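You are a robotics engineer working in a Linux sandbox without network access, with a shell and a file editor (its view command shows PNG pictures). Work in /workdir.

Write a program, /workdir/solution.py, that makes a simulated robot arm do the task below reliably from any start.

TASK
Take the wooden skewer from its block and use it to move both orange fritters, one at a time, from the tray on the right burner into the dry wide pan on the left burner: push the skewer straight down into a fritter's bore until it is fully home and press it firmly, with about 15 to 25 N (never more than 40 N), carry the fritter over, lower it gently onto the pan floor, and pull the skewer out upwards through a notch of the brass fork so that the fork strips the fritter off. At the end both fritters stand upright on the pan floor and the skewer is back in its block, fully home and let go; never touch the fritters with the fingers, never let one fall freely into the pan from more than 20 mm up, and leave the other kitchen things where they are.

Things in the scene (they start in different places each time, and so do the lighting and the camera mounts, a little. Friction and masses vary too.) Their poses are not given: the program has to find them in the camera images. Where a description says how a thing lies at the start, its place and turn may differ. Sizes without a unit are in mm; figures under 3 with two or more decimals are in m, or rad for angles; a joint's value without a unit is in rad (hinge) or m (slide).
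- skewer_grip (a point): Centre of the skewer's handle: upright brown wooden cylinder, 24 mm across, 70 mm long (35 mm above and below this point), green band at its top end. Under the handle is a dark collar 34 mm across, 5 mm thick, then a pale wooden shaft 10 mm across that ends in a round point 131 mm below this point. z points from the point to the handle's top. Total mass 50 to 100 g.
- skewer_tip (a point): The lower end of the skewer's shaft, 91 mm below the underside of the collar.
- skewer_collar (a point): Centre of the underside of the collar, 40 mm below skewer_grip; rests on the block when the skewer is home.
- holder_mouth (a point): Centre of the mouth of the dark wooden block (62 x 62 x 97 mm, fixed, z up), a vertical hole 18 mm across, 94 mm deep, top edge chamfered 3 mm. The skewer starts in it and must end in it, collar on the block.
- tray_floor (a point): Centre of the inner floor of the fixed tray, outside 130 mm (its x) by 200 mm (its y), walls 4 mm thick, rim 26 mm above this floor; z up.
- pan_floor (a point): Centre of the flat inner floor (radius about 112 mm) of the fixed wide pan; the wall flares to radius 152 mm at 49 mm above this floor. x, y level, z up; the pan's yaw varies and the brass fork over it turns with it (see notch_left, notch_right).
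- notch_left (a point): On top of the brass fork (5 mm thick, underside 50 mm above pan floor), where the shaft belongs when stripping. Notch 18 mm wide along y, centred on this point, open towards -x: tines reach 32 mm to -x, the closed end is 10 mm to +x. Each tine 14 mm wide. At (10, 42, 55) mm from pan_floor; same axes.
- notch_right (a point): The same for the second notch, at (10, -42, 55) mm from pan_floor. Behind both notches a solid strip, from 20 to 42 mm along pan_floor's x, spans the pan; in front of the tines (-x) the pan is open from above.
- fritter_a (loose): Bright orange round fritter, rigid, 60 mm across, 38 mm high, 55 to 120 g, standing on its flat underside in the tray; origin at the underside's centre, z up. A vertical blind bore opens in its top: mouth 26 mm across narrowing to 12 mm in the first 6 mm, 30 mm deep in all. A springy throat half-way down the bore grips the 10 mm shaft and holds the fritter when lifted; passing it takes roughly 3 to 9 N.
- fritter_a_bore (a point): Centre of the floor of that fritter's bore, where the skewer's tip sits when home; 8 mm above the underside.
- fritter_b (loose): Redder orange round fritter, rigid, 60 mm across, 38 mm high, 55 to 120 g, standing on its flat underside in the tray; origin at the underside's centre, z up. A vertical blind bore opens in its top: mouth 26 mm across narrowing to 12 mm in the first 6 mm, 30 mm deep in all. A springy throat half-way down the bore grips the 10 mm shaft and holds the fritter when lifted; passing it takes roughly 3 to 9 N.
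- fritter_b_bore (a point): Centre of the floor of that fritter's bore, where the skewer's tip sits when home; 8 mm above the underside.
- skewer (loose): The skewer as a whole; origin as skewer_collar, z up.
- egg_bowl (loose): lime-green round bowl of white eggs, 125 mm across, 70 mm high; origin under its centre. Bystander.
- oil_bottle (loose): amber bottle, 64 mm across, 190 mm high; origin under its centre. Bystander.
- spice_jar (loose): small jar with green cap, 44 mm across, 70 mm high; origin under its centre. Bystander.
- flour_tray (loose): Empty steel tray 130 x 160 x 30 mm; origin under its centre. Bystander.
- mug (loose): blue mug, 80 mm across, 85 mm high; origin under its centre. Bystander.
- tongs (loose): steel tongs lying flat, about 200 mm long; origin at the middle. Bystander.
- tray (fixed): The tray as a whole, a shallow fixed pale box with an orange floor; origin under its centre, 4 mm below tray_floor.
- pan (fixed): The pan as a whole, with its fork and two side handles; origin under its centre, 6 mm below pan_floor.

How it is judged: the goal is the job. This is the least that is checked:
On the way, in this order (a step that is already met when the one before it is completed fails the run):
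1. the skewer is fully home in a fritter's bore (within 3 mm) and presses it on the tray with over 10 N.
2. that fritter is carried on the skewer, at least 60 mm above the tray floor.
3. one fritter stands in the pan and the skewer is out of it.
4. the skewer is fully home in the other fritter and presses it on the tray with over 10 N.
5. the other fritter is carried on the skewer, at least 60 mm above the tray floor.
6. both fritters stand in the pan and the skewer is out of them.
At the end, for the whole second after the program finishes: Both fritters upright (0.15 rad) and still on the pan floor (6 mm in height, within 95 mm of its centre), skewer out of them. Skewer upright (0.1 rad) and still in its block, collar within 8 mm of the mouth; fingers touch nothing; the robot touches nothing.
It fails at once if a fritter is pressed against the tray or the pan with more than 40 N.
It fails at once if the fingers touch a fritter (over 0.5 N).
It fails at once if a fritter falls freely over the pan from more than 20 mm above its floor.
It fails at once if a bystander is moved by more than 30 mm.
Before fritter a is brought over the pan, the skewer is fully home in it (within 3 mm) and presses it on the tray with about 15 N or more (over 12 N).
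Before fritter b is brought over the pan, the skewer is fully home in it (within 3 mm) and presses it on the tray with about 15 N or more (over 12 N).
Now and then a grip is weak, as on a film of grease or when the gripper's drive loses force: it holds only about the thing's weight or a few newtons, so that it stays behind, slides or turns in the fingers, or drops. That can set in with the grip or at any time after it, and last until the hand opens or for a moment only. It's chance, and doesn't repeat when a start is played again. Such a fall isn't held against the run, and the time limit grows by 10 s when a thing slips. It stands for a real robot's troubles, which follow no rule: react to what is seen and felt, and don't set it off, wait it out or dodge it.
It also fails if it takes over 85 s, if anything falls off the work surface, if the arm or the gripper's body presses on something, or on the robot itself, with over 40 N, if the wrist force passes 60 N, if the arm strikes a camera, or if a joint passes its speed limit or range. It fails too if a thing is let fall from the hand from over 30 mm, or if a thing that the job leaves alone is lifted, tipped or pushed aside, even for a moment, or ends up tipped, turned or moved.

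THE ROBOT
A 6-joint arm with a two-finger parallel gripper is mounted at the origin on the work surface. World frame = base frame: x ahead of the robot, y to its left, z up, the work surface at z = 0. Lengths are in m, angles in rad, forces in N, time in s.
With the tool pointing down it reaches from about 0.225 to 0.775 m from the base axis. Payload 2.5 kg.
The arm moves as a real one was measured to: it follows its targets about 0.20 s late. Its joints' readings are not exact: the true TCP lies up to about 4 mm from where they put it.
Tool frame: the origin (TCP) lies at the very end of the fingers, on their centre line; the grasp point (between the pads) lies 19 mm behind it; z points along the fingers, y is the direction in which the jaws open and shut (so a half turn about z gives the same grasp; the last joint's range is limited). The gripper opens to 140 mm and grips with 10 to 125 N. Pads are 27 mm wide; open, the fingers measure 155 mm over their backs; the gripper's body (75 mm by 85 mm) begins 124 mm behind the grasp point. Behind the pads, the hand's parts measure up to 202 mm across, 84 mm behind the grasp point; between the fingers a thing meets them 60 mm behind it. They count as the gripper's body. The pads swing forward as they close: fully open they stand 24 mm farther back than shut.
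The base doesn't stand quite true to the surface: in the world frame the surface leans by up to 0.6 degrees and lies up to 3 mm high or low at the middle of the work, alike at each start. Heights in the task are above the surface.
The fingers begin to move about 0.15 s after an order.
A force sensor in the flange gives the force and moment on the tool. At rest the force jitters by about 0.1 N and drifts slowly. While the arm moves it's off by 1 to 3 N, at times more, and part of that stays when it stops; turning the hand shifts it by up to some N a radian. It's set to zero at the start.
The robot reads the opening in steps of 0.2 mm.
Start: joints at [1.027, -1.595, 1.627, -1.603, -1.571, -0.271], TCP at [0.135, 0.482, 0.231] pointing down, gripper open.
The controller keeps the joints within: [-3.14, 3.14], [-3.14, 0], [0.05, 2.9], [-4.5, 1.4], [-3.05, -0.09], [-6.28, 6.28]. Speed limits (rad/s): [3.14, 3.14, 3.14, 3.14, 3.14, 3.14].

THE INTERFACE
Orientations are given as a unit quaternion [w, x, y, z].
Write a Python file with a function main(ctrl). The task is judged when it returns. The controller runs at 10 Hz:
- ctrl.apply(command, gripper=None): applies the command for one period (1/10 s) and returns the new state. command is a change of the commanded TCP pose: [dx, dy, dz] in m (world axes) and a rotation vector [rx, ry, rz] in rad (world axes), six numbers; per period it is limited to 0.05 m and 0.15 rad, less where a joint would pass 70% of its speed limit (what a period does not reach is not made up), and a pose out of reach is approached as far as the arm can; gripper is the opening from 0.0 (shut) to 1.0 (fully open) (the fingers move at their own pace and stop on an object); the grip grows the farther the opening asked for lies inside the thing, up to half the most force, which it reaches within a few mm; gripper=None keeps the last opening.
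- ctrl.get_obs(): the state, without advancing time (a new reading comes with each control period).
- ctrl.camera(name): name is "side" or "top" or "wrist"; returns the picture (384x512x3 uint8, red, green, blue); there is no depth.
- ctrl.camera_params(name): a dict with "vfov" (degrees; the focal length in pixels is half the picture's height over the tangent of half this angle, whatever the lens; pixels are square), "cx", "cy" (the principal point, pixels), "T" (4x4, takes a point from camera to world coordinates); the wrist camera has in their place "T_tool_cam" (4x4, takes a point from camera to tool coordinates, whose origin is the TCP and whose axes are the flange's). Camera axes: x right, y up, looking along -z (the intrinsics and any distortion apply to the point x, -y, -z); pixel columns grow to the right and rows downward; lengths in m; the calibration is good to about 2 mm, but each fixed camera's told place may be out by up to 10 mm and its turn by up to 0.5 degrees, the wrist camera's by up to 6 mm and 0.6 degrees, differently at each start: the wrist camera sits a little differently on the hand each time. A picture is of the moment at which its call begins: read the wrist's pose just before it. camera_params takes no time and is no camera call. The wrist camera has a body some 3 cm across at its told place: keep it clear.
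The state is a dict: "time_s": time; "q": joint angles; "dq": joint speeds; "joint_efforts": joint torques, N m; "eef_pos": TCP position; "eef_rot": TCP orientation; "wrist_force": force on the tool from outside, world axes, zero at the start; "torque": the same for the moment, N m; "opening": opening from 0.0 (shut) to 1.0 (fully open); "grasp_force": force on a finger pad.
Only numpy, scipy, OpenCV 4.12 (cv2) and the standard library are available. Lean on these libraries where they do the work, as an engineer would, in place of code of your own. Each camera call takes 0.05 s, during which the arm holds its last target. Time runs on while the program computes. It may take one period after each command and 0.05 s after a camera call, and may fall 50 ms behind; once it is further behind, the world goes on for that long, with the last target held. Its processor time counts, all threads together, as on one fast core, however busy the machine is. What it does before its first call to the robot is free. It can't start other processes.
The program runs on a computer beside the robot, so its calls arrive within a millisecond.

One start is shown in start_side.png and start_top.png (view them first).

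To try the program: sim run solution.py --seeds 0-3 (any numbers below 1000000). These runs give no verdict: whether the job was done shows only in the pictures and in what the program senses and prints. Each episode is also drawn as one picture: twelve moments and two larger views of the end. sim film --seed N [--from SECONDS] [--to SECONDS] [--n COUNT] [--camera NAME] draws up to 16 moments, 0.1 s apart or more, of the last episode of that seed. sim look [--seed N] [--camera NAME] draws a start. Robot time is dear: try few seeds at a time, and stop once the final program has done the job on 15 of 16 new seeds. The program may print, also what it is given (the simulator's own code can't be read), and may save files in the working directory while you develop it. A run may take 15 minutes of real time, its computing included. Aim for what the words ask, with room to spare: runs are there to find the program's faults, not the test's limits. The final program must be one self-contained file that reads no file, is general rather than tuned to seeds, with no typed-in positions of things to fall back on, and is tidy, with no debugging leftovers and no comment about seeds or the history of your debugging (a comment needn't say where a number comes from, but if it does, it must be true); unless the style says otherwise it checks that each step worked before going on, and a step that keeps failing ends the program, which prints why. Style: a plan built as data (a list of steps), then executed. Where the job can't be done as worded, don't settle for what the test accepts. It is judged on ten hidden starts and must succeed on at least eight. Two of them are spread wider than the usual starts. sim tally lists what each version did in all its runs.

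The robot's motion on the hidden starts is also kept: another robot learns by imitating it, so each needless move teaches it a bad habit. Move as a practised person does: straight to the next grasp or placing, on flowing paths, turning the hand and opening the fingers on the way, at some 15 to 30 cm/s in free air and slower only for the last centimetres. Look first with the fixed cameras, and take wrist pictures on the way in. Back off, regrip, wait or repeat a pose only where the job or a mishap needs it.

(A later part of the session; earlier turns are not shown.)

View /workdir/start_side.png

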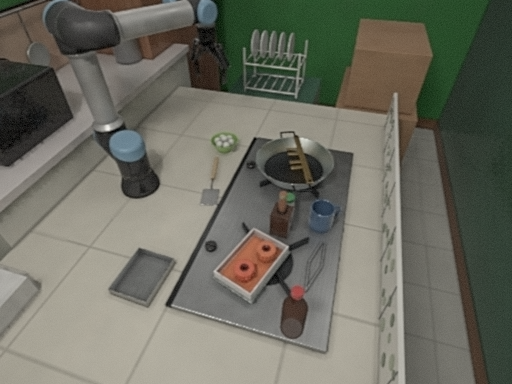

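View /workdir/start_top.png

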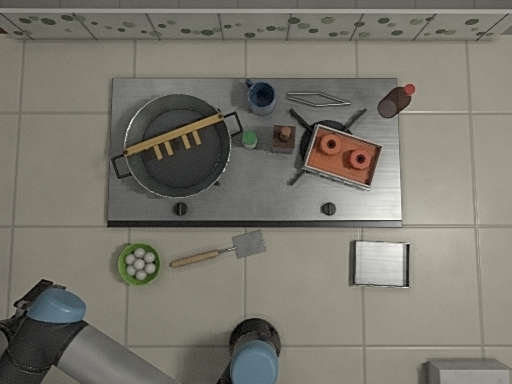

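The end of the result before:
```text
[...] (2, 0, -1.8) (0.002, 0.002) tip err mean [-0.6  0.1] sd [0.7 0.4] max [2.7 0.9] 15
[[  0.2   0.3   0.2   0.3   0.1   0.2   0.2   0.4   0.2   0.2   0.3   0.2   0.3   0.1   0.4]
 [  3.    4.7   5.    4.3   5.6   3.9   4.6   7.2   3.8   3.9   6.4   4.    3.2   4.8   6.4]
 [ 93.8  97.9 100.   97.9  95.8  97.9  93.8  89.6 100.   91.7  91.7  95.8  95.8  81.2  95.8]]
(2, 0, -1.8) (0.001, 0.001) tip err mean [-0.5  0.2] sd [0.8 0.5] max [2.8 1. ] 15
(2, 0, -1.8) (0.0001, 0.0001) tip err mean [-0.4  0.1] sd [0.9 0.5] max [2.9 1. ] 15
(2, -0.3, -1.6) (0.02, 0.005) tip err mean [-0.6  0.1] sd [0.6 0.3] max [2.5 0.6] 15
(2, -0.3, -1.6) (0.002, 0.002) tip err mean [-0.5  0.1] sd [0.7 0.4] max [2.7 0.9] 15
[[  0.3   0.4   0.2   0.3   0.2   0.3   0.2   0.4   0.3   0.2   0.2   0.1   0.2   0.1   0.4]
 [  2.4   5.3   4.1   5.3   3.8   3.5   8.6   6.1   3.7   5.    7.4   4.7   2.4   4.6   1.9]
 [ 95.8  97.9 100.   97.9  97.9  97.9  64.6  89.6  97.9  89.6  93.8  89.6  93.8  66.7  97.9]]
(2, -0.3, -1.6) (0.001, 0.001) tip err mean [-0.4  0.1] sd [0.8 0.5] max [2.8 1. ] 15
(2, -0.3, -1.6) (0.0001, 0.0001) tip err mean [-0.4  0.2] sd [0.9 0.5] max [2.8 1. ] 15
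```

```bash
cd /workdir && cat solution.py
```

```bash
cd /workdir && cat t12.py ed.py ends.py; ls; sim tally
```

```text
"""Move two fritters from the tray into the pan with the skewer, and put the skewer back.

The top camera gives rough places; the wrist camera sharpens them on the way in and watches how
the skewer sits in the fingers; contacts are made by feel. PLAN, at the end, lists the steps.
"""
from collections import deque, namedtuple
from contextlib import suppress

import cv2
import numpy as np
from scipy.optimize import least_squares
from scipy.spatial.transform import Rotation

# Sizes (m).
FULL_OPENING, PAD_SETBACK, PAD_HALF_WIDTH, PAD_THICKNESS = 0.140, 0.024, 0.013, 0.0066
SKEWER_LENGTH, SHAFT_LENGTH, HANDLE_RADIUS = 0.166, 0.091, 0.012
BAND_EDGES, HANDLE_FOOT = (0.0015, 0.0087), 0.0675  # below the handle's top, as they show in pictures
FRITTER_HEIGHT, FRITTER_RADIUS, BORE_DEPTH, MOUTH_RADIUS = 0.038, 0.030, 0.030, 0.0137
FORK_TOP, FORK_THICKNESS, NOTCH_Y, TINE_REACH = 0.055, 0.005, 0.042, 0.032
BLOCK_HEIGHT = 0.097
BURNER_HEIGHT = 0.030  # roughly, from the hob to the tray floor; only centres searches for the handle
TIP_OVER_BASE = FRITTER_HEIGHT - BORE_DEPTH

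# Motion (m, m/s, rad/s, s).
PERIOD = 0.1
TRAVEL, LIFT, NEAR, CLOSE_IN, TURN_RATE = 0.28, 0.18, 0.07, 0.03, 0.8
GRIP_DEPTH = 0.059  # fingertips below the handle's top
OPEN, SHUT = 0.058 / FULL_OPENING, 0.012 / FULL_OPENING
FLOOR_GAP = 0.003  # under a fritter on its way beneath the fork

# Forces (N) and stiffnesses (N/m).
PRESS_FORCE, TOUCH_FORCE, FIRM_GRIP = 20.0, 2.5, 30.0
ARM_STIFFNESS, CONTACT_STIFFNESS = 12e3, 20e3

# Mixes of red, green and blue in which a thing is brighter than what surrounds it.
WOOD, SHADED_WOOD, BRASS = (1.0, -0.3, -0.7), (2.0, 0.3, -1.7), (-0.3, 1.3, -1.0)
GREEN, HOLLOW, DARK = (-1.4, 1.4, 0.0), (-0.8, -0.2, 0.0), (-0.3, -0.7, 0.0)
ANY_COLOUR = (0.0, 0.0, 0.0)  # stands for a change of colour of any kind

PICTURE_SIZE = np.array([512, 384])
UP = np.array([0.0, 0.0, 1.0])
HAND_DOWN = Rotation.from_rotvec([np.pi, 0, 0])  # the wrist camera on the far side of the hand
ATTEMPTS = 5


class Failure(Exception):
    """A step did not work; it may be tried again."""


class Blocked(Failure):
    """A move met an unexpected force."""


class Slip(Failure):
    """The skewer must be gripped anew."""


class Lost(Exception):
    """The job cannot go on."""


# ---------------------------------------------------------------------------------------- geometry

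def unit(v):
    return v / np.maximum(np.linalg.norm(v, axis=-1, keepdims=True), 1e-12)


def limited(v, length):
    return v * min(1.0, length / max(np.linalg.norm(v), 1e-12))


def at_height(point, z):
    return np.array([point[0], point[1], z])


def yawed(angle):
    c, s = np.cos(angle), np.sin(angle)
    return np.array([[c, -s, 0], [s, c, 0], [0, 0, 1]])


def transform(turn, position):
    T = np.eye(4)
    T[:3, :3], T[:3, 3] = turn, position
    return T


class View:
    """A pinhole camera at a pose, with the picture it took there, if any."""

    def __init__(self, image, params, T):
        self.image = None if image is None else cv2.GaussianBlur(image.astype(np.float32), (0, 0), 0.7)
        self.focal = PICTURE_SIZE[1] / 2 / np.tan(np.radians(params["vfov"]) / 2)
        self.centre = np.array([params["cx"], params["cy"]])
        self.turn, self.eye = T[:3, :3], T[:3, 3]

    def project(self, points):
        c = (points - self.eye) @ self.turn
        return self.centre + self.focal * c[..., :2] * [1, -1] / np.maximum(-c[..., 2:], 1e-3)

    def ray(self, pixels):
        xy = (np.asarray(pixels, float) - self.centre) * [1, -1] / self.focal
        return unit(np.concatenate([xy, -np.ones_like(xy[..., :1])], -1) @ self.turn.T)

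    def on_plane(self, pixels, z):
        d = self.ray(pixels)
        return self.eye + d * (z - self.eye[2]) / d[..., 2:]

    def shows(self, pixels):
        return np.all((pixels >= 5) & (pixels < PICTURE_SIZE - 5), -1)

    def contrast(self, inner, outer, colours):
        """How much brighter rows of inner pixels are than outer ones, each row in its own colour mix."""
        inner, outer = (cv2.remap(self.image, np.float32(pixels), None, cv2.INTER_LINEAR,
                                  borderMode=cv2.BORDER_REPLICATE) for pixels in (inner, outer))
        step, unsigned = inner - outer, ~colours.any(1)
        contrast = (step @ np.float32(colours)[:, :, None])[..., 0]
        contrast[unsigned] = 0.5 * np.linalg.norm(step[unsigned], axis=-1)
        return contrast


# ---------------------------------------------------------------------------------------- outlines

# Points on a thing's edge, the direction of the edge there (with the thing on its left as the camera
# sees it), and the colour mix in which the edge shows.
Outline = namedtuple("Outline", "points tangents colours")


def join(*outlines):
    return Outline(*(np.vstack(part) for part in zip(*outlines)))


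def placed(outline, turn, position):
    return Outline(position + outline.points @ turn.T, outline.tangents @ turn.T, outline.colours)


def polyline(corners, spacing, colour):
    sides = []
    for a, b in zip(np.array(corners[:-1]), np.array(corners[1:])):
        count = max(round(np.linalg.norm(b - a) / spacing), 4)
        sides.append((np.linspace(a, b, count + 2)[1:-1], [unit(b - a)] * count, [colour] * count))
    return join(*sides)


def arc(radius, z, half_angle, count, colour):
    """A level arc about the z axis, centred on +x and seen from above."""
    a = half_angle * (np.arange(count) * 2 + 1 - count) / count
    return Outline(np.c_[radius * np.cos(a), radius * np.sin(a), np.full(count, z)],
                   np.c_[-np.sin(a), np.cos(a), np.zeros(count)], np.array([colour] * count))


def open_pad(side):
    """The end of a fully open finger as the wrist camera sees it, about the point between the tips."""
    x, face = PAD_HALF_WIDTH, side * FULL_OPENING / 2
    back = face + side * PAD_THICKNESS
    corners = [(x, back, -0.03), (x, back, 0), (x, face, 0), (-x, face, 0), (-x, face, -0.03)]
    return polyline(corners[::side], 0.0015, DARK)


def fork_top():
    """The middle of the fork from above, about the point midway between the two notch points."""
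    front = [(0.010, 0.11, 0)]
    for y in np.add.outer([NOTCH_Y, -NOTCH_Y], [0.016, -0.016]).ravel():
        front += [(0.010, y + 0.007, 0), (-TINE_REACH, y + 0.007, 0),
                  (-TINE_REACH, y - 0.007, 0), (0.010, y - 0.007, 0)]
    return join(polyline(front + [(0.010, -0.11, 0)], 0.006, BRASS),
                polyline([(0.032, -0.11, 0), (0.032, 0.11, 0)], 0.008, BRASS))


PADS = join(open_pad(-1), open_pad(1))
FORK = fork_top()
HANDLE_TOP = arc(HANDLE_RADIUS, 0, np.pi, 40, WOOD)
MOUTH = arc(MOUTH_RADIUS, 0, np.pi, 40, HOLLOW)
BAND = join(arc(HANDLE_RADIUS, -BAND_EDGES[0], 0.9, 14, -np.array(GREEN)),
            arc(HANDLE_RADIUS, -BAND_EDGES[1], 0.9, 14, GREEN))
BANDED_TOP = join(BAND, placed(arc(HANDLE_RADIUS, 0, 1.7, 28, ANY_COLOUR), yawed(np.pi), 0))
HELD_HANDLE = join(BAND, arc(HANDLE_RADIUS, -HANDLE_FOOT, 0.9, 20, SHADED_WOOD))
HELD_MOUTH = arc(MOUTH_RADIUS, BORE_DEPTH - SKEWER_LENGTH, 1.3, 20, HOLLOW)


def pads_outline(state, view):
    return placed(PADS, yawed(state[3]), state[:3])


def handle_outline(state, view):
    return placed(HANDLE_TOP, np.eye(3), state)


def banded_outline(state, view):
    """The handle's top against any background, from close enough for its band to show."""
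    sight = view.eye - state
    return placed(BANDED_TOP, yawed(np.arctan2(sight[1], sight[0])), state)


def mouth_outline(state, view):
    return placed(MOUTH, np.eye(3), state)


def fork_outline(state, view):
    """The fork at (x, y, z, yaw). Where a side face shows, its lower edge is the outline."""
    points, tangents, colours = placed(FORK, yawed(state[3]), state[:3])
    sight = view.eye - points
    side_shows = tangents[:, 1] * sight[:, 0] > tangents[:, 0] * sight[:, 1]
    return Outline(points - np.outer(side_shows, FORK_THICKNESS * UP), tangents, colours)


def skewer_in_hand(hold):
    """The skewer's axes (z towards its top) and its top, in the tool frame.

    A hold is the position of the top in that frame, and the slopes of the skewer in x and y.
    """
    up = -unit(np.array([hold[3], hold[4], 1.0]))
    front = unit(np.array([1.0, 0.0, -hold[3]]))
    left = [up[1] * front[2], up[2] * front[0] - up[0] * front[2], -up[1] * front[0]]
    return np.array([front, left, up]).T, hold[:3]


def held_top_outline(top, view):
    return placed(BANDED_TOP, np.diag([1, -1, -1]), top)


def held_outline(hold, view):
    return placed(HELD_HANDLE, *skewer_in_hand(hold))


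# ------------------------------------------------------------------------------------------ vision

def in_picture(view, outline):
    """An outline's pixels, and its outward normals in the picture."""
    pixels = view.project(outline.points)
    return pixels, unit(view.project(outline.points + 1e-4 * outline.tangents) - pixels)[:, ::-1] * [-1, 1]


def best_shift(view, outline, radius):
    """The shift in the picture that lays most of an outline on edges, and a score of at most 1."""
    outline = Outline(*(part[::max(len(part) // 20, 1)] for part in outline))
    pixels, normals = (np.float32(a) for a in in_picture(view, outline))
    shifts = np.mgrid[-radius:radius + 1, -radius:radius + 1].reshape(2, -1).T.astype(np.float32)
    inner, outer = ((pixels + d * normals)[:, None] + shifts for d in (-1.5, 1.5))
    score = np.tanh(view.contrast(inner, outer, outline.colours) / 20).mean(0)
    return shifts[score.argmax()], score.max()


def search(view, outline_of, guesses, radius):
    """The best of some states (position first), each moved level to where it fits best, and its score."""
    shifts, scores = zip(*(best_shift(view, outline_of(guess, view), radius) for guess in guesses))
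    guess, shift = guesses[np.argmax(scores)], shifts[np.argmax(scores)]
    return np.r_[view.on_plane(view.project(guess[:3]) + shift, guess[2]), guess[3:]], max(scores)


def find_edges(view, outline, reach):
    """The steepest edge across each outline point: its pixel, its normal, and whether it is clear."""
    pixels, normals = in_picture(view, outline)
    offsets = np.arange(-reach - 0.5, reach + 0.75, 0.5)
    inner, outer = (pixels[:, None] + (offsets + d)[:, None] * normals[:, None] for d in (-0.5, 0.5))
    fall = view.contrast(inner, outer, outline.colours)
    k = fall[:, 1:-1].argmax(1) + 1
    before, peak, after = (fall[np.arange(len(k)), k + i] for i in (-1, 0, 1))
    fine = np.clip(0.25 * (after - before) / np.maximum(2 * peak - before - after, 1e-3), -0.25, 0.25)
    clear = (peak > 2.5) & (peak >= np.maximum(before, after)) & view.shows(pixels)
    return pixels + (offsets[k] + fine)[:, None] * normals, normals, clear


def fit(view, outline_of, guess, spread):
    """Fit outline_of(state, view) to the edges near a guess that is good to about `spread`.

    Returns the state, and the share of the outline within the picture that lies on an edge.
    """
    def outline(x):
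        return outline_of(guess + spread * x, view)

    def misses(x):
        return np.sum((view.project(outline(x).points) - pixels) * normals, 1)

    x = np.zeros(len(guess))
    for reach in (4, 2):
        pixels, normals, clear = find_edges(view, outline(x), reach)
        x = least_squares(lambda x: np.r_[misses(x)[clear], x], x, loss="soft_l1", f_scale=0.5,
                          max_nfev=8, ftol=1e-3).x
    return guess + spread * x, np.sum(clear & (np.abs(misses(x)) < 1.2)) / max(view.shows(pixels).sum(), 1)


def calibrate_mount(image, params):
    """The wrist camera's pose on the hand, corrected so that the open fingers lie where they show."""
    view = View(image, params, params["T_tool_cam"])
    guess, _ = search(view, pads_outline, [np.array([0, 0, dz - PAD_SETBACK, 0]) for dz in (-0.004, 0, 0.004)], 22)
    state, support = fit(view, pads_outline, guess, np.array([0.004, 0.004, 0.004, 0.006]))
    if support < 0.5:
        raise Failure("the wrist camera does not show the open fingers")
    turn = yawed(-state[3])
    return transform(turn, -PAD_SETBACK * UP - turn @ state[:3]) @ params["T_tool_cam"]


def moved_hold(view, hold):
    """How the skewer sits in the fingers if it is seen to have moved from a hold, else None."""
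    spread = np.array([0.0001, 0.0002, 0.01, 0.05, 0.002])

    def differs(other):
        return abs(other[2] - hold[2]) > 0.002 or abs(other[3] - hold[3]) > 0.018

    nearby, nearby_support = fit(view, held_outline, hold, spread)
    if nearby_support > 0.75 and not differs(nearby):
        return None
    top, _ = search(view, held_top_outline, [at_height(hold, z) for z in np.arange(-0.07, 0, 0.008)], 24)
    top, _ = fit(view, held_top_outline, top, np.full(3, 0.01))
    top = view.eye + (top - view.eye) * (hold[1] - view.eye[1]) / (top[1] - view.eye[1])  # midway between the jaws
    guess = max((np.r_[top, slope, hold[4]] for slope in np.arange(-0.3, 0.3, 0.02)),
                key=lambda g: best_shift(view, held_outline(g, view), 0)[1])
    found, support = fit(view, held_outline, guess, spread)
    if support < nearby_support - 0.05 or not differs(nearby) and support < nearby_support + 0.1:
        found, support = nearby, nearby_support
    return found if support > 0.65 and differs(found) else None


def shows_fritter(view, centre):
    """Whether there is a patch of a fritter's colour about a point."""
    pixel = view.project(centre)
    size = int(2.4 * FRITTER_RADIUS * view.focal / np.linalg.norm(centre - view.eye))
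    if not view.shows(pixel):
        return False
    red, green, blue = cv2.split(cv2.getRectSubPix(view.image, (size, size), tuple(pixel)))
    return np.mean(red - green > np.maximum(0.15 * (red + green), 1.5 * (green - blue)).clip(10)) > 0.012


class Landmark:
    """A thing's position (and yaw, if it has one), sharpened by each wrist picture that shows it."""

    def __init__(self, outline_of, state, doubt, size_error):
        self.outline_of, self.size_error = outline_of, size_error
        self.state, self.cov = np.array(state, float), np.diag(np.square(doubt))
        self.support = 0.0  # of the last picture that showed it

    @property
    def position(self):
        return self.state[:3]

    @property
    def seen(self):
        return self.support > 0

    def lies_in(self, view):
        return view.shows(view.project(self.outline_of(self.state, view).points)).mean() > 0.8

    def observe(self, view):
        """Kalman update: a picture gives the direction closely, and the distance by apparent size."""
        if not self.lies_in(view):
            return
        distance, along = np.linalg.norm(self.position - view.eye), unit(self.position - view.eye)
        cov = self.cov + np.eye(3) * 0.0007 ** 2
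        depth_variance = along @ cov @ along
        radius = np.clip(4 + 2 * np.sqrt(np.trace(cov) - depth_variance) * view.focal / distance, 6, 32)
        depths = np.sqrt(depth_variance) * (np.arange(-2, 3) if depth_variance > 0.01 ** 2 else np.zeros(1))
< truncated lines 352-661 >
...e hand against any marked lean of the skewer."""
        hold[4] = np.clip(hold[4], -0.012, 0.012)  # the pads keep it from leaning towards either of them
        axes, top = skewer_in_hand(hold)
        self.hold, self.felt = hold, {}
        self.arm.steer_by(top - SKEWER_LENGTH * axes[:, 2])
        lean = np.arctan(hold[3]) if abs(hold[3]) > 0.025 else 0.0
        self.arm.facing = HAND_DOWN * Rotation.from_rotvec([0, -lean, 0])

    def open_hand(self):
        self.hold, self.arm.opening = None, OPEN
        self.arm.steer_by(np.zeros(3))
        if not self.arm.wait(lambda: self.arm.gap > 0.04, 10):
            raise Lost("the fingers do not open")

    def grip_handle(self, tip=None):
        """Come down on the standing skewer and grip it. Unless its tip's place is given, it is upright."""
        arm, handle = self.arm, self.handle

        def foot():
            return handle.position - SKEWER_LENGTH * UP if tip is None else tip

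        def place():
            top = handle.position
            return np.array([0.8 * top[0] + 0.2 * foot()[0], foot()[1], top[2] - GRIP_DEPTH])

        arm.tare()
        if arm.aim[2] > handle.position[2] - 0.02:
            self.go(lambda: place() + 0.03 * UP, LIFT, [handle], guard=15)
        self.go(place, 0.12, guard=15, until=self.within(0.006))
        arm.opening = SHUT
        firm = arm.wait(lambda: arm.obs["grasp_force"] > FIRM_GRIP, 7)
        self.seat = foot()
        if abs(arm.gap - 2 * HANDLE_RADIUS) > 0.004:
            raise Slip("the fingers have not closed on the handle")
        if not firm:
            raise Slip("the grip is weak")

        to_tool = arm.actual_rotation.inv()
        top, axis = to_tool.apply(handle.position - arm.actual), to_tool.apply(self.seat - handle.position)
        guess = np.array([top[0], 0, top[2], axis[0] / axis[2], 0])
        arm.give_way()
        self.look()
        view = View(self.picture, self.lens, self.mount)
        spread = np.array([0.003, 0.001, 0.0001, 0.02, 0.005])
        hold, support = max((fit(view, held_outline, guess + [dx, 0, 0, 0, 0], spread) for dx in (-0.0015, 0.0015)),
                            key=lambda f: f[1])
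        if support < 0.65:
            raise Slip("the handle does not show between the fingers")
        self.set_hold(hold)
        self.seat, self.slipped = arm.actual, False

    def regrip(self):
        """Stand the skewer on its seat, let go, find its handle and grip it again."""
        arm, tip, passed = self.arm, self.seat, list(self.arm.trail)
        self.had_mishap = True
        arm.halt()
        arm.wait(self.within(0.002), 5)
        if self.hold is not None and not self.hand_empty:
            self.look()
            if arm.actual[2] > tip[2] + 0.004:
                arm.tare()
                self.go(lambda: at_height(tip, min(tip[2] + 0.012, arm.aim[2])), NEAR, [], guard=14)
                with suppress(Blocked):
                    self.go(lambda: tip + 0.002 * UP, CLOSE_IN, guard=8, until=self.within(0.002))
        dropped = self.hold is not None and self.hand_empty and np.linalg.norm((arm.actual - tip)[:2]) > 0.02
        self.open_hand()
        arm.facing = HAND_DOWN
        arm.wait(lambda: arm.gap > 0.055, 3)
        if dropped:  # it may have landed upright in its fritter, somewhere under the way just passed
            level = self.home[2] + SKEWER_LENGTH + BURNER_HEIGHT / 2
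            marks = [Landmark(banded_outline, at_height(place, level), [0.015, 0.015, 0.012], 0.025)
                     for place in passed[::-2] + [arm.actual]]
        else:
            marks = [Landmark(banded_outline, tip + SKEWER_LENGTH * UP, [0.007, 0.007, 0.003], 0.025)]
        self.look(marks)
        handle = self.handle = max(marks, key=lambda mark: mark.support)
        if dropped or not handle.seen:
            clear = max(arm.aim[2], handle.position[2] + 0.03)
            self.go(lambda: at_height(arm.aim, clear), LIFT)
            self.go(lambda: at_height(handle.position, clear), LIFT, [handle], until=self.within(0.01))
        if not self.found(handle):
            raise Lost("the skewer does not show standing anywhere near, and a lying one is beyond this program")
        self.grip_handle(None if dropped else tip)

    # Steps

    def survey(self):
        """Find the things roughly with the top camera, and calibrate the wrist camera."""
        params = self.ctrl.camera_params("top")
        top = View(self.ctrl.camera("top"), params, params["T"])
        self.mount = calibrate_mount(self.ctrl.camera("wrist"), self.lens)
        fork = rough_fork(top)
        pan = fork[:3] - FORK_TOP * UP
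        mouths = rough_mouths(top, pan[2] + FRITTER_HEIGHT)  # tray and pan stand on like burners
        handle = rough_handle(top, np.mean(mouths, 0) - FRITTER_HEIGHT * UP, pan)
        mouths.sort(key=lambda mouth: np.linalg.norm(mouth - fork[:3]))
        self.handle = Landmark(handle_outline, handle, [0.012, 0.012, 0.011], 0.025)
        self.mouths = [Landmark(mouth_outline, mouth, [0.007, 0.007, 0.005], 0.035) for mouth in mouths]
        self.fork = Landmark(fork_outline, fork, [0.009, 0.009, 0.008], 0.008)

    def reach_skewer(self):
        """Go over the handle. The top camera's error found there holds for the other things too."""
        rough = self.handle.position
        self.go(lambda: self.handle.position + 0.05 * UP, TRAVEL, [self.handle])
        if not self.found(self.handle):
            raise Failure("the wrist camera does not show the handle")
        for mark in self.mouths + [self.fork]:
            mark.state[:3] += self.handle.position - rough

    def take_skewer(self):
        if self.hold is None:
            self.grip_handle()
        self.home = self.seat

    def draw_skewer(self):
        top = at_height(self.home, self.cruise)
        self.go(lambda: top, LIFT, [], guard=20, firm=True, until=self.above(self.home[2] + SHAFT_LENGTH))

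    def find_bore(self, n):
        """Bring the tip to just above fritter n's bore."""
        mouth = self.mouths[n]
        self.travel(lambda: mouth.position, [mouth])
        if not self.found(mouth):
            raise Failure("the wrist camera does not show the bore")
        self.go(lambda: self.in_bore(n) + (BORE_DEPTH + 0.01) * UP, 0.12, [mouth])

    def enter_bore(self, n):
        """Push the skewer straight down the bore, to just short of its floor."""
        arm, seat = self.arm, self.in_bore(n)
        self.go(lambda: seat + BORE_DEPTH * UP, CLOSE_IN, [], guard=10)
        arm.tare()
        self.seat = seat
        try:
            self.go(lambda: seat + self.margin("tray" in self.felt) * UP, CLOSE_IN, guard=13,
                    until=self.within(0.005))
        except Blocked:
            if arm.actual[2] > seat[2] + 0.4 * BORE_DEPTH:
                self.mouths[n].cov += np.diag([0.005, 0.005, 0.001]) ** 2
                raise

    def press(self):
        """Press the skewer home."""
        arm = self.arm
        pressed = arm.press_down(self.seat[2] - 0.018)
        self.check_grip()
        if not pressed or arm.actual[2] > self.seat[2] + 0.01:
            raise Failure("the skewer did not go home in the bore")
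        self.seat = arm.actual + PRESS_FORCE / CONTACT_STIFFNESS * UP
        self.felt["tray"] = self.seat[2]

    def lift_fritter(self, n):
        top = at_height(self.seat, self.cruise)
        self.go(lambda: top, LIFT, [], firm=True, until=self.above(self.cruise - 0.05))
        self.check_grip()
        view = View(self.picture, self.lens, self.mount)
        if best_shift(view, placed(HELD_MOUTH, *skewer_in_hand(self.hold)), 4)[1] < 0.55:
            self.mouths[n].cov += np.diag([0.008, 0.008, 0.001]) ** 2
            raise Failure("the fritter has not come up with the skewer")

    def carry(self, n):
        """Carry the fritter over, and down into the open part of the pan."""
        self.travel(lambda: self.before_tines(n, 0), [self.fork])
        if not self.found(self.fork):
            raise Failure("the wrist camera does not show the fork")
        self.go(lambda: self.before_tines(n, 0.035 if self.had_mishap else 0.025), 0.14, [self.fork], guard=10)

    def lower(self, n):
        """Lower the fritter to the pan floor in front of the tines, feeling for the floor if it is unknown."""
        arm = self.arm
        if np.linalg.norm((arm.aim - self.before_tines(n, 0))[:2]) > 0.01:
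            self.carry(n)
        if arm.aim[2] > self.before_tines(n, 0.01)[2]:
            height, speed = (0.006, CLOSE_IN) if self.had_mishap else (0.0, NEAR)
            try:
                self.go(lambda: self.before_tines(n, FLOOR_GAP if "pan" in self.felt else height), speed, [],
                        guard=8, until=self.within(0.01))
            except Blocked:
                self.felt.pop("pan", None)  # the floor came early
            arm.tare()
        self.seat = self.before_tines(n, 0)
        if "pan" not in self.felt:
            touched = arm.touch_down(self.seat[2] - 0.012)
            if touched:
                self.seat = arm.actual
            self.check_grip()
            if not touched:
                raise Failure("the pan floor is not where it should be")
            self.felt["pan"] = self.seat[2]

    def slide_under(self, n):
        """Skim the fritter along the floor under the fork, so that the shaft goes into its notch."""
        arm = self.arm
        self.felt.setdefault("pan", self.seat[2])
        start, end = at_height(arm.aim, self.felt["pan"] + FLOOR_GAP), self.in_pan(n, 0, FLOOR_GAP)
        try:
            self.go(lambda: start, NEAR)
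            self.go(lambda: end, NEAR, [], guard=14, firm=True, until=self.within(0.008))
        except Slip:
            self.seat = at_height(arm.actual, self.seat[2])
            raise
        except Blocked:
            self.go(lambda: self.before_tines(n, FLOOR_GAP), NEAR)
            self.go(lambda: self.before_tines(n, 0.02), NEAR, [self.fork], until=self.within(0.002))
            self.felt.pop("pan", None)
            raise
        self.seat = end - FLOOR_GAP * UP

    def set_down(self):
        arm = self.arm
        touched = arm.touch_down(self.seat[2] - 0.006)
        self.check_grip()
        if not touched:
            raise Failure("the fritter does not meet the pan floor")
        self.seat = arm.actual

    def strip(self):
        """Pull the skewer up through the notch; the fork holds the fritter back."""
        arm, seat = self.arm, self.seat
        top, clear = at_height(seat, self.cruise), self.above(self.fork.position[2])
        self.go(lambda: seat + 0.032 * UP, NEAR, [], guard=25, firm=True)
        try:
            self.go(lambda: top, LIFT, [], firm=True, until=clear)
        except Slip:
            if arm.actual[2] < seat[2] + 0.035 or self.hand_empty:
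                raise
            self.go(lambda: top, LIFT, [], until=clear)
        if not shows_fritter(self.look(), seat + BORE_DEPTH * UP):
            raise Lost("the fritter does not show under the fork")

    def stow_skewer(self):
        """Put the skewer back in its block until the collar rests on it."""
        arm, mouth = self.arm, self.home + SHAFT_LENGTH * UP
        if arm.aim[2] > mouth[2] or np.linalg.norm((arm.aim - mouth)[:2]) > 0.01:
            self.travel(lambda: mouth, [])
            self.go(lambda: mouth + 0.012 * UP, NEAR, [], until=self.within(0.02))
            arm.tare()
            try:
                self.go(lambda: mouth - 0.012 * UP, 0.05, guard=10)
            except Blocked:
                self.go(lambda: mouth + 0.02 * UP, NEAR, [])
                raise
            self.seat = self.home
            self.go(lambda: self.home + 0.02 * UP, 0.12, [], guard=14)
        short = at_height(self.home, min(arm.aim[2], self.home[2] + self.margin(not self.had_mishap)))
        with suppress(Blocked):  # the collar came early
            self.go(lambda: short, CLOSE_IN if self.had_mishap else 0.05, guard=10, until=self.within(0.004))
        if not arm.touch_down(self.home[2] - 0.008, lead=0.0015):
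            self.look()  # a weak grip slides on down the handle without much force
            if arm.actual[2] > self.home[2] + 0.005 or not self.grip_in_doubt:
                raise Failure("the collar does not meet the block")

    def let_go(self):
        """Open the fingers, draw back, and see that the skewer stands home."""
        arm, top = self.arm, self.home + SKEWER_LENGTH * UP
        self.open_hand()
        self.handle = Landmark(banded_outline, top, [0.003, 0.003, 0.003], 0.025)
        clear = at_height(arm.aim, top[2] + 0.025)
        self.go(lambda: clear, LIFT, [self.handle], until=self.within(0.005))
        if not self.handle.seen or self.handle.position[2] > top[2] + 0.008:
            raise Lost("the skewer does not show at home in its block")


# A step that fails is taken again from `back` steps earlier; one that slips, after a new grip.
Step = namedtuple("Step", "name action args back", defaults=((), 0))


def fritter_steps(n):
    which = ("first", "second")[n]
    return [Step(f"find the {which} fritter's bore", Job.find_bore, (n,)),
            Step(f"enter the {which} fritter's bore", Job.enter_bore, (n,), back=1),
            Step(f"press the skewer home in the {which} fritter", Job.press, back=2),
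            Step(f"lift the {which} fritter", Job.lift_fritter, (n,), back=3),
            Step(f"carry the {which} fritter to the pan", Job.carry, (n,)),
            Step(f"lower the {which} fritter", Job.lower, (n,)),
            Step(f"take the {which} fritter under the fork", Job.slide_under, (n,), back=1),
            Step(f"set the {which} fritter down", Job.set_down),
            Step(f"strip the {which} fritter off", Job.strip)]


PLAN = [Step("survey the scene", Job.survey),
        Step("reach for the skewer", Job.reach_skewer),
        Step("grip the skewer", Job.take_skewer, back=1),
        Step("draw the skewer from its block", Job.draw_skewer),
        *fritter_steps(0),
        *fritter_steps(1),
        Step("put the skewer back", Job.stow_skewer),
        Step("let go of the skewer", Job.let_go)]


def main(ctrl):
    cv2.setNumThreads(1)
    job, failures = Job(ctrl), [0] * len(PLAN)
    index, needs_grip = 0, False
    while index < len(PLAN):
        step = PLAN[index]
        try:
            if needs_grip:
                job.regrip()
                needs_grip = False
            step.action(job, *step.args)
            index += 1
        except (Failure, Lost) as trouble:
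            failures[index] += 1
            if isinstance(trouble, Lost) or failures[index] == ATTEMPTS:
                print(f"Stopped: could not {step.name}: {trouble}.")
                return
            print(f"Trying again to {step.name}: {trouble}.")
            needs_grip = needs_grip or isinstance(trouble, Slip)
            index -= 0 if needs_grip else step.back
    print("Done: both fritters are in the pan and the skewer is back in its block.")
```

```text
import pickle,glob,time
from solution import *
np.set_printoptions(precision=1,suppress=True,linewidth=200)
for fn in sorted(glob.glob('d/r_*')):
  D=pickle.load(open(fn,'rb'));h=None;n=0;slow=0;prev=None
  for s in D['shots']:
    if s[4] is None: h=None;prev=s;continue
    v=View(s[3],D['p']['wrist'],D['M'])
    if h is None:
      g=s[4].copy();g[0]+=g[3]*(g[2]+.025);g[1]+=g[4]*(g[2]+.025)
      h,_=fit(View(prev[3],D['p']['wrist'],D['M']),held_outline,g,np.array([0.003, 0.001, 0.0001, 0.02, 0.005]))
    t=time.process_time();m=moved_hold(v,h);t=time.process_time()-t;n+=1;slow+=t>.03
    if m is not None: print('   ',s[0],round(s[2]['time_s'],1),h*1e3,m*1e3,round(t,3));h=m
  print(fn,n,slow)
def edit(*pairs,fn='solution.py'):
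    s=open(fn).read()
    for a,b in pairs:
        assert s.count(a)==1,(s.count(a),a)
        s=s.replace(a,b)
    open(fn,'w').write(s)
def between(a,b,new,fn='solution.py'):
    s=open(fn).read();i=s.index(a);j=s.index(b,i)
    open(fn,'w').write(s[:i]+new+s[j:])
import cv2,numpy as np,sys
ims=[cv2.imread(f) for f in sys.argv[1:]]
ims=[cv2.resize(np.hstack([i[675:,:600],cv2.resize(i[760:985,720:1080],(720,450))]),None,fx=.72,fy=.72,interpolation=cv2.INTER_AREA) for i in ims]
cv2.imwrite('m1.png',np.vstack([np.hstack(ims[i:i+2]) for i in range(0,len(ims),2)]))
d
dev.py
dev.sh
devtail.py
ed.py
ends.py
exp.py
exp_body.py
injA.py
injB.py
looks
m1.png
m2.png
mont.py
pics
probe0.py
probe1.py
show.py
solution.py
start_side.png
start_top.png
t1.py
t10.py
t11.py
t12.py
t13.py
t14.py
t15.py
t2.py
t3.py
t4.py
t5.py
t6.py
t7.py
t8.py
t9.py
tri.py
vis.py
vis2.py
versions 1-2: 4 runs
version 3, exp.py: 1 runs, on seeds 3; peak wrist force 54 N, highest fall 6 mm, largest shift of a thing to be left alone 0 mm
version 4, dev.py: 3 runs, on seeds 4-6; peak wrist force 21 N, highest fall 6 mm, largest shift of a thing to be left alone 0 mm
version 5, dev.py: 6 runs, on seeds 7-12; peak wrist force 22 N, highest fall 7 mm, largest shift of a thing to be left alone 0 mm
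version 6, dev.py: 4 runs, on seeds 13-16; peak wrist force 22 N, highest fall 6 mm, largest shift of a thing to be left alone 0 mm
version 7, dev.py: 1 runs, on seeds 17; peak wrist force 19 N, highest fall 8 mm, largest shift of a thing to be left alone 0 mm
version 8, dev.py: 1 runs, on seeds 17; peak wrist force 21 N, highest fall 6 mm, largest shift of a thing to be left alone 0 mm
version 9, dev.py: 1 runs, on seeds 18; peak wrist force 52 N, highest fall 14 mm, largest shift of a thing to be left alone 0 mm
version 10, dev.py: 1 runs, on seeds 18; peak wrist force 20 N, highest fall 32 mm, largest shift of a thing to be left alone 0 mm
version 11, dev.py: 1 runs, on seeds 19; peak wrist force 21 N, highest fall 62 mm, largest shift of a thing to be left alone 0 mm
version 12, dev.py: 1 runs, on seeds 19; peak wrist force 25 N, highest fall 63 mm, largest shift of a thing to be left alone 0 mm
version 13, solution.py as it stands: 8 runs, on seeds 200-207; peak wrist force 21 N, highest fall 6 mm, largest shift of a thing to be left alone 0 mm
version 14, dev.py: 1 runs, on seeds 200; peak wrist force 22 N, highest fall 5 mm, largest shift of a thing to be left alone 0 mm
```

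```bash
cd /workdir && python3 - <<'E'
from ed import *
edit(("(2.0, 0.3, -1.7)","(2.0, 0.0, -1.8)"),
("abs(other[2] - hold[2]) > 0.002 or abs(other[3] - hold[3]) > 0.018","abs(other[2] - hold[2]) > 0.0015 or abs(other[3] - hold[3]) > 0.03"))
E
python3 t12.py; awk 'length>120' solution.py; sed -n 350,665p solution.py
```

```text
    slide_under0 13.2 [  0.2  -0.4 -61.7  -3.5  -0.8] [  0.3  -0.4 -58.9   1.7  -0.8] 0.067
d/r_19901779.pkl 28 3
d/r_19938633.pkl 64 0
d/r_19938887.pkl 59 0
d/r_20142517.pkl 56 0
d/r_20146424.pkl 56 0
d/r_20191281.pkl 56 0
d/r_20210186.pkl 58 0
d/r_20268261.pkl 56 0
d/r_20289769.pkl 54 0
d/r_20708872.pkl 68 0
d/r_20712529.pkl 70 0
d/r_20714880.pkl 73 0
d/r_20758765.pkl 74 0
    draw_skewer 4.0 [ -1.2  -0.6 -58.7   2.4   3.5] [ -1.9  -0.6 -54.3   9.2   5.6] 0.067
    press 12.1 [ -0.2  -0.6 -58.4   0.1  10.7] [  0.1  -0.6 -64.9 -11.6   9.9] 0.068
d/r_20852106.pkl 13 2
    draw_skewer 4.0 [ -1.3  -0.7 -58.8   3.2   6.3] [ -2.3  -0.7 -53.4  10.4   7.3] 0.068
    press 13.2 [  0.2  -0.3 -58.4  -2.3   3.9] [  1.6  -0.3 -68.3 -22.    3.2] 0.066
    press 16.1 [ -0.1  -0.3 -59.2 -10.5   5.4] [ -0.1  -0.3 -67.6 -19.2   5.1] 0.068
    strip 26.7 [  0.4  -0.3 -58.7 -16.    2.9] [  0.1  -0.2 -56.4 -15.5   3.2] 0.067
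    lift_fritter1 35.3 [  0.5  -0.4 -57.7 -22.7   2.5] [  0.5  -0.4 -54.2 -20.3   3.1] 0.068
    slide_under1+ 43.3 [ -0.1  -0.4 -58.6   3.6   4.8] [ -1.3   0.1 -62.1  -1.3   4.8] 0.07
d/r_21040286.pkl 81 6
    draw_skewer 4.6 [ -0.5  -0.4 -58.7  -1.8   1.8] [ -0.4  -0.4 -56.9  -3.3   1.7] 0.067
    draw_skewer+ 4.8 [ -0.4  -0.4 -56.9  -3.3   1.7] [ -0.3  -0.4 -47.8  -6.8   1.6] 0.07
    lift_fritter0 12.2 [  0.1  -0.3 -58.7  -3.    1.8] [  1.   -0.3 -39.6  -3.8   1.7] 0.067
    lift_fritter0+ 12.3 [  1.   -0.3 -39.6  -3.8   1.7] [  0.6  -0.3 -20.2  -7.8   1.2] 0.073
    carry0 15.9 [ -0.1  -0.3 -58.8  -1.8   1.6] [ -7.2  -0.2 -26.7  25.    2.5] 0.067
d/r_21646277.pkl 32 5
d/r_22032190.pkl 15 1
    carry0 18.7 [ -0.8  -2.4 -58.6  12.1  93.5] [ -6.5  -2.4 -48.4 116.4  85.6] 0.07
    carry0 19.4 [ -6.5  -2.4 -48.4 116.4  85.6] [ -9.4  -2.4 -40.2  92.2  85.1] 0.068
    lower0 27.9 [  1.8  -0.8 -58.9  -2.2   4.1] [  1.5  -0.8 -62.3  -4.4   3.9] 0.068
    carry1 42.8 [ -0.   -0.7 -59.6   5.8   2.2] [ -0.7  -0.7 -55.5   8.1   2.5] 0.063
d/r_22222242.pkl 73 16
d/r_22715855.pkl 88 0
        radius = np.clip(4 + 2 * np.sqrt(np.trace(cov) - depth_variance) * view.focal / distance, 6, 32)
        depths = np.sqrt(depth_variance) * (np.arange(-2, 3) if depth_variance > 0.01 ** 2 else np.zeros(1))
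        guesses = [np.r_[self.position + depth * along, self.state[3:]] for depth in depths]
        guess, _ = search(view, self.outline_of, guesses, int(radius))
        state, support = fit(view, self.outline_of, guess, np.array([0.01, 0.01, 0.02, 0.05])[:len(guess)])
        along = unit(state[:3] - view.eye)
        noise = np.eye(3) * 0.0005 ** 2 + np.outer(along, along) * (self.size_error * distance) ** 2
        surprise, weight = state[:3] - self.position, np.linalg.inv(cov + noise)
        if support > 0.62 and surprise @ weight @ surprise < 30:
            self.state = np.r_[self.position + cov @ weight @ surprise, state[3:]]
            self.cov = cov - cov @ weight @ cov
            self.support = support


def blobs(view, hues, saturation, least_area):
    """The pixels of each patch within a range of hues (degrees), the largest first."""
    hue, sat, value = cv2.split(cv2.cvtColor(view.image, cv2.COLOR_RGB2HSV))
    mask = np.uint8(((hue - hues[0]) % 360 < hues[1] - hues[0]) & (sat > saturation) & (value > 20))
    contours, _ = cv2.findContours(mask, cv2.RETR_EXTERNAL, cv2.CHAIN_APPROX_NONE)
    contours = sorted((c for c in contours if cv2.contourArea(c) >= least_area), key=cv2.contourArea, reverse=True)
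    return [cv2.findNonZero(cv2.drawContours(np.zeros_like(mask), [c], 0, 1, -1))[:, 0] for c in contours]


def rough_fork(top):
    """The fork in the top camera's picture; its apparent size gives its height."""
    guesses = []
    for blob in blobs(top, (25, 62), 0.22, 200)[:5]:
        points = top.on_plane(blob, FORK_TOP)
        length = np.linalg.eigh(np.cov(points[:, :2].T))[1][:, 1]
        guesses += [np.r_[points.mean(0), np.arctan2(-s * length[0], s * length[1])] for s in (-1, 1)]
    if guesses:
        fork, _ = search(top, fork_outline, guesses, 14)
        for _ in range(2):
            fork, support = fit(top, fork_outline, fork, np.array([0.03, 0.03, 0.06, 0.05]))
        if support > 0.7:
            return fork
    raise Failure("the top camera does not show the fork")


def rough_mouths(top, level):
    """The two bores' mouths: dark spots ringed by bright orange."""
    red, green, _ = cv2.split(cv2.GaussianBlur(top.image, (0, 0), 0.7))
    ring = cv2.circle(np.zeros((15, 15), np.uint8), (7, 7), 7, 1)
    pit = cv2.erode(red, ring) - cv2.GaussianBlur(red, (0, 0), 1.2)
    score = cv2.GaussianBlur(np.maximum(pit, 0) * (cv2.erode(red - green, ring) > 15), (0, 0), 1.5)
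    mouths = []
    for _ in range(2):
        _, peak, _, pixel = cv2.minMaxLoc(score)
        if peak < 6:
            raise Failure("the top camera does not show both fritters' bores")
        mouths.append(top.on_plane(pixel, level))
        cv2.circle(score, pixel, 14, 0, -1)
    return mouths


def rough_handle(top, tray, pan):
    """The handle's top: over the brown patch of the block's size that lies most nearly between tray and pan."""
    level = tray[2] - BURNER_HEIGHT + BLOCK_HEIGHT
    blocks = []
    for blob in blobs(top, (-25, 33), 0.18, 200):
        centre, sides, _ = cv2.minAreaRect(np.float32(top.on_plane(blob, level)[:, :2]))
        if 0.04 < min(sides) and max(sides) < 0.11 and np.linalg.norm(centre - pan[:2]) > 0.15:
            blocks.append(top.on_plane(blob.mean(0), level))
    if not blocks:
        raise Failure("the top camera does not show the skewer's block")
    block = min(blocks, key=lambda b: np.linalg.norm(b - (tray + pan) / 2))
    return block + (SKEWER_LENGTH - SHAFT_LENGTH) * UP


# ------------------------------------------------------------------------------------------ motion

class Arm:
    """Steers a point of the tool. The command is a running mean of aims, which rounds all corners."""

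    def __init__(self, ctrl):
        self.ctrl, self.obs = ctrl, ctrl.get_obs()
        self.tcp, self.rotation = np.array(self.obs["eef_pos"]), self.actual_rotation
        self.point = np.zeros(3)
        self.aims, self.turns = deque([self.tcp] * 3, 3), deque([self.rotation] * 3, 3)
        self.facing, self.opening = HAND_DOWN, OPEN
        self.tared = np.zeros(3)
        self.trail = deque(maxlen=8)  # where the steered point has just been

    @property
    def actual_rotation(self):
        return Rotation.from_quat(self.obs["eef_rot"], scalar_first=True)

    @property
    def actual(self):
        return self.obs["eef_pos"] + self.actual_rotation.apply(self.point)

    @property
    def pose(self):
        return transform(self.actual_rotation.as_matrix(), self.obs["eef_pos"])

    @property
    def aim(self):
        return self.aims[-1]

    @property
    def force(self):
        """The force on the tool since the last tare."""
        return self.obs["wrist_force"] - self.tared

    @property
    def gap(self):
        return self.obs["opening"] * FULL_OPENING

    def tare(self):
        self.tared = np.array(self.obs["wrist_force"])

    def steer_by(self, point):
        """Choose the steered point, in the tool frame, without moving the hand."""
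        shift = self.rotation.apply(point - self.point)
        self.aims, self.point = deque([aim + shift for aim in self.aims], 3), point

    def step(self, goal=None, speed=0.0):
        """One period on the way to a goal; returns whether the aim has reached it."""
        way = np.zeros(3) if goal is None else goal - self.aim
        self.aims.append(self.aim + limited(way, speed * PERIOD))
        to_turn = (self.facing * self.turns[-1].inv()).as_rotvec()
        self.turns.append(Rotation.from_rotvec(limited(to_turn, TURN_RATE * PERIOD)) * self.turns[-1])
        rotation = Rotation.concatenate(list(self.turns)).mean()
        tcp = np.mean(self.aims, 0) - rotation.apply(self.point)
        self.obs = self.ctrl.apply(np.r_[tcp - self.tcp, (rotation * self.rotation.inv()).as_rotvec()], self.opening)
        self.tcp, self.rotation = tcp, rotation
        self.trail.append(self.actual)
        return np.linalg.norm(way) <= speed * PERIOD

    def aim_at(self, point):
        """Make a point the next command, without rounding."""
        self.aims.extend([point] * 3)

    def halt(self):
        """Come to rest about where the arm's lag carries it anyway."""
        self.aim_at(0.3 * self.actual + 0.7 * np.mean(self.aims, 0))

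    def wait(self, condition, periods):
        for _ in range(periods):
            if condition():
                return True
            self.step()
        return condition()

    def give_way(self):
        """Follow a marked force along the jaws, as when they straighten a leaning thing, until it has eased."""
        for _ in range(10):
            if abs(self.force[1]) < 8:
                return
            self.aim_at(self.actual + [0, np.sign(self.force[1]) * 0.006, 0])
            self.step()

    def touch_down(self, lowest, lead=0.0018):
        """Creep down until something is felt. The command's short lead bounds the contact force."""
        for _ in range(60):
            if self.force[2] > TOUCH_FORCE:
                self.aim_at(at_height(self.aim, self.actual[2] + 0.0003))
                self.step()
                return True
            if self.actual[2] < lowest:
                break
            self.aim_at(at_height(self.aim, min(self.aim[2], self.actual[2] - lead)))
            self.step()
        return False

    def press_down(self, lowest):
        """Go down to a steady PRESS_FORCE, never commanding further than that force takes."""
        steady, trim = 0, 0.0
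        for _ in range(60):
            lack = PRESS_FORCE - self.force[2]
            steady = steady + 1 if abs(lack) < 3.5 else 0
            if steady == 3 or self.actual[2] < lowest:
                break
            if lack < 8:
                trim += 0.1 * lack / ARM_STIFFNESS
            lead = PRESS_FORCE / ARM_STIFFNESS + lack / CONTACT_STIFFNESS + trim
            self.aim_at(at_height(self.aim, self.actual[2] - lead))
            self.step()
        return steady == 3


# ----------------------------------------------------------------------------------------- the job

class Job:
    """What is known of the scene, and the steps of the plan. While the skewer is held, its tip is steered."""

    def __init__(self, ctrl):
        self.ctrl, self.arm = ctrl, Arm(ctrl)
        self.lens, self.mount = ctrl.camera_params("wrist"), None
        self.picture, self.picture_time = None, -1.0
        self.handle, self.mouths, self.fork = None, [], None
        self.hold = None  # how the skewer sits in the fingers
        self.slipped = False  # it has moved in this grip
        self.had_mishap = False  # heights are then less sure, and are felt for from further up
        self.home = None  # the tip's place in the block
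        self.seat = None  # the tip's place where the skewer can be stood for a new grip
        self.felt = {}  # the tip's height in a fritter on the "tray" and the "pan", as felt with this hold

    # Looking

    def look(self, marks=()):
        """Take a wrist picture, follow the held skewer in it, and sharpen the landmarks."""
        if self.picture_time != self.arm.obs["time_s"]:
            self.picture, self.picture_time = self.ctrl.camera("wrist"), self.arm.obs["time_s"]
        if self.hold is not None:
            hold = moved_hold(View(self.picture, self.lens, self.mount), self.hold)
            if hold is not None:
                self.slipped = self.had_mishap = True
                self.set_hold(hold)
        view = View(self.picture, self.lens, self.arm.pose @ self.mount)
        for mark in marks:
            mark.observe(view)
        return view

    def picture_due(self, marks, eager):
        """Pictures come often with a landmark in sight or a grip on trial, else just to watch the grip."""
        age, holding = self.arm.obs["time_s"] - self.picture_time, self.hold is not None
        camera = View(None, self.lens, self.arm.pose @ self.mount)
        if eager or (holding and self.grip_in_doubt) or any(mark.lies_in(camera) for mark in marks):
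            return age > 2 * PERIOD
        return holding and age > 3 * PERIOD

    def found(self, mark):
        """Whether a landmark has been seen, if need be after coming to rest for one more look."""
        if not mark.seen:
            self.arm.wait(self.within(0.002), 8)
            self.look([mark])
        if not mark.seen:
            mark.cov *= 2
        return mark.seen

    # Moving

    def go(self, goal, speed, marks=None, guard=None, firm=False, until=None):
        """Head for goal(), which may shift on the way, and return as soon as the aim is there.

        marks: landmarks to look at on the way; None takes no pictures.
        guard: a force at which to stop and fail.
        firm: stop and ask for a new grip if this one gives way.
        until: a condition to wait for at the goal.
        """
        arm = self.arm
        for _ in range(120):
            arrived = arm.step(goal(), speed)
            if self.hold is not None and self.hand_empty:
                raise Slip("the skewer has left the fingers")
            if guard and np.linalg.norm(arm.force) > guard:
                arm.aim_at(arm.actual + 0.005 * unit(arm.force))
                arm.wait(self.within(0.001), 5)
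                raise Blocked("something is in the way")
            if marks is not None and self.picture_due(marks, firm):
                self.look(marks)
            if firm and self.grip_in_doubt:
                raise Slip("the grip has given way")
            if arrived and (until is None or until()):
                return
        raise Lost("the arm does not get to its goal")

    def travel(self, place, marks):
        """Go to above place() at cruising height, rising first whenever the tip is too low."""
        def goal():
            return at_height(place() if self.arm.aim[2] > self.cruise - 0.012 else self.arm.aim, self.cruise)

        self.go(goal, TRAVEL, marks, until=lambda: np.linalg.norm((self.arm.aim - place())[:2]) < 0.005)
        self.arm.tare()

    def within(self, distance):
        return lambda: np.linalg.norm(self.arm.actual - self.arm.aim) < distance

    def above(self, z):
        return lambda: self.arm.actual[2] > z

    @property
    def cruise(self):
        """The tip's height in travel: a carried fritter clears the block, the tallest thing on the way."""
        return self.home[2] + SHAFT_LENGTH + TIP_OVER_BASE + 0.028

    def margin(self, sure):
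        """How far short of an expected contact the feeling for it begins."""
        return 0.002 if sure else 0.008 if self.had_mishap else 0.003

    def in_bore(self, n):
        """The tip's place when it is home in fritter n on the tray."""
        mouth = self.mouths[n].position
        return at_height(mouth, self.felt.get("tray", mouth[2] - BORE_DEPTH))

    def in_pan(self, n, x, height):
        """The tip's place with fritter n at x from its notch and a height above the pan floor."""
        floor = self.felt.get("pan", self.fork.position[2] - FORK_TOP + TIP_OVER_BASE)
        offset = yawed(self.fork.state[3]) @ [x, (NOTCH_Y, -NOTCH_Y)[n], 0]
        return at_height(self.fork.position + offset, floor + height)

    def before_tines(self, n, height):
        return self.in_pan(n, -(TINE_REACH + FRITTER_RADIUS + 0.009), height)

    # Gripping

    @property
    def hand_empty(self):
        return self.arm.gap < 1.4 * HANDLE_RADIUS

    @property
    def grip_in_doubt(self):
        return self.slipped or self.arm.obs["grasp_force"] < FIRM_GRIP

    def check_grip(self):
        self.look()
        if self.grip_in_doubt:
            raise Slip("the grip has given way")

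    def set_hold(self, hold):
        """Steer by the tip, and lean the hand against any marked lean of the skewer."""
        hold[4] = np.clip(hold[4], -0.012, 0.012)  # the pads keep it from leaning towards either of them
        axes, top = skewer_in_hand(hold)
        self.hold, self.felt = hold, {}
        self.arm.steer_by(top - SKEWER_LENGTH * axes[:, 2])
```

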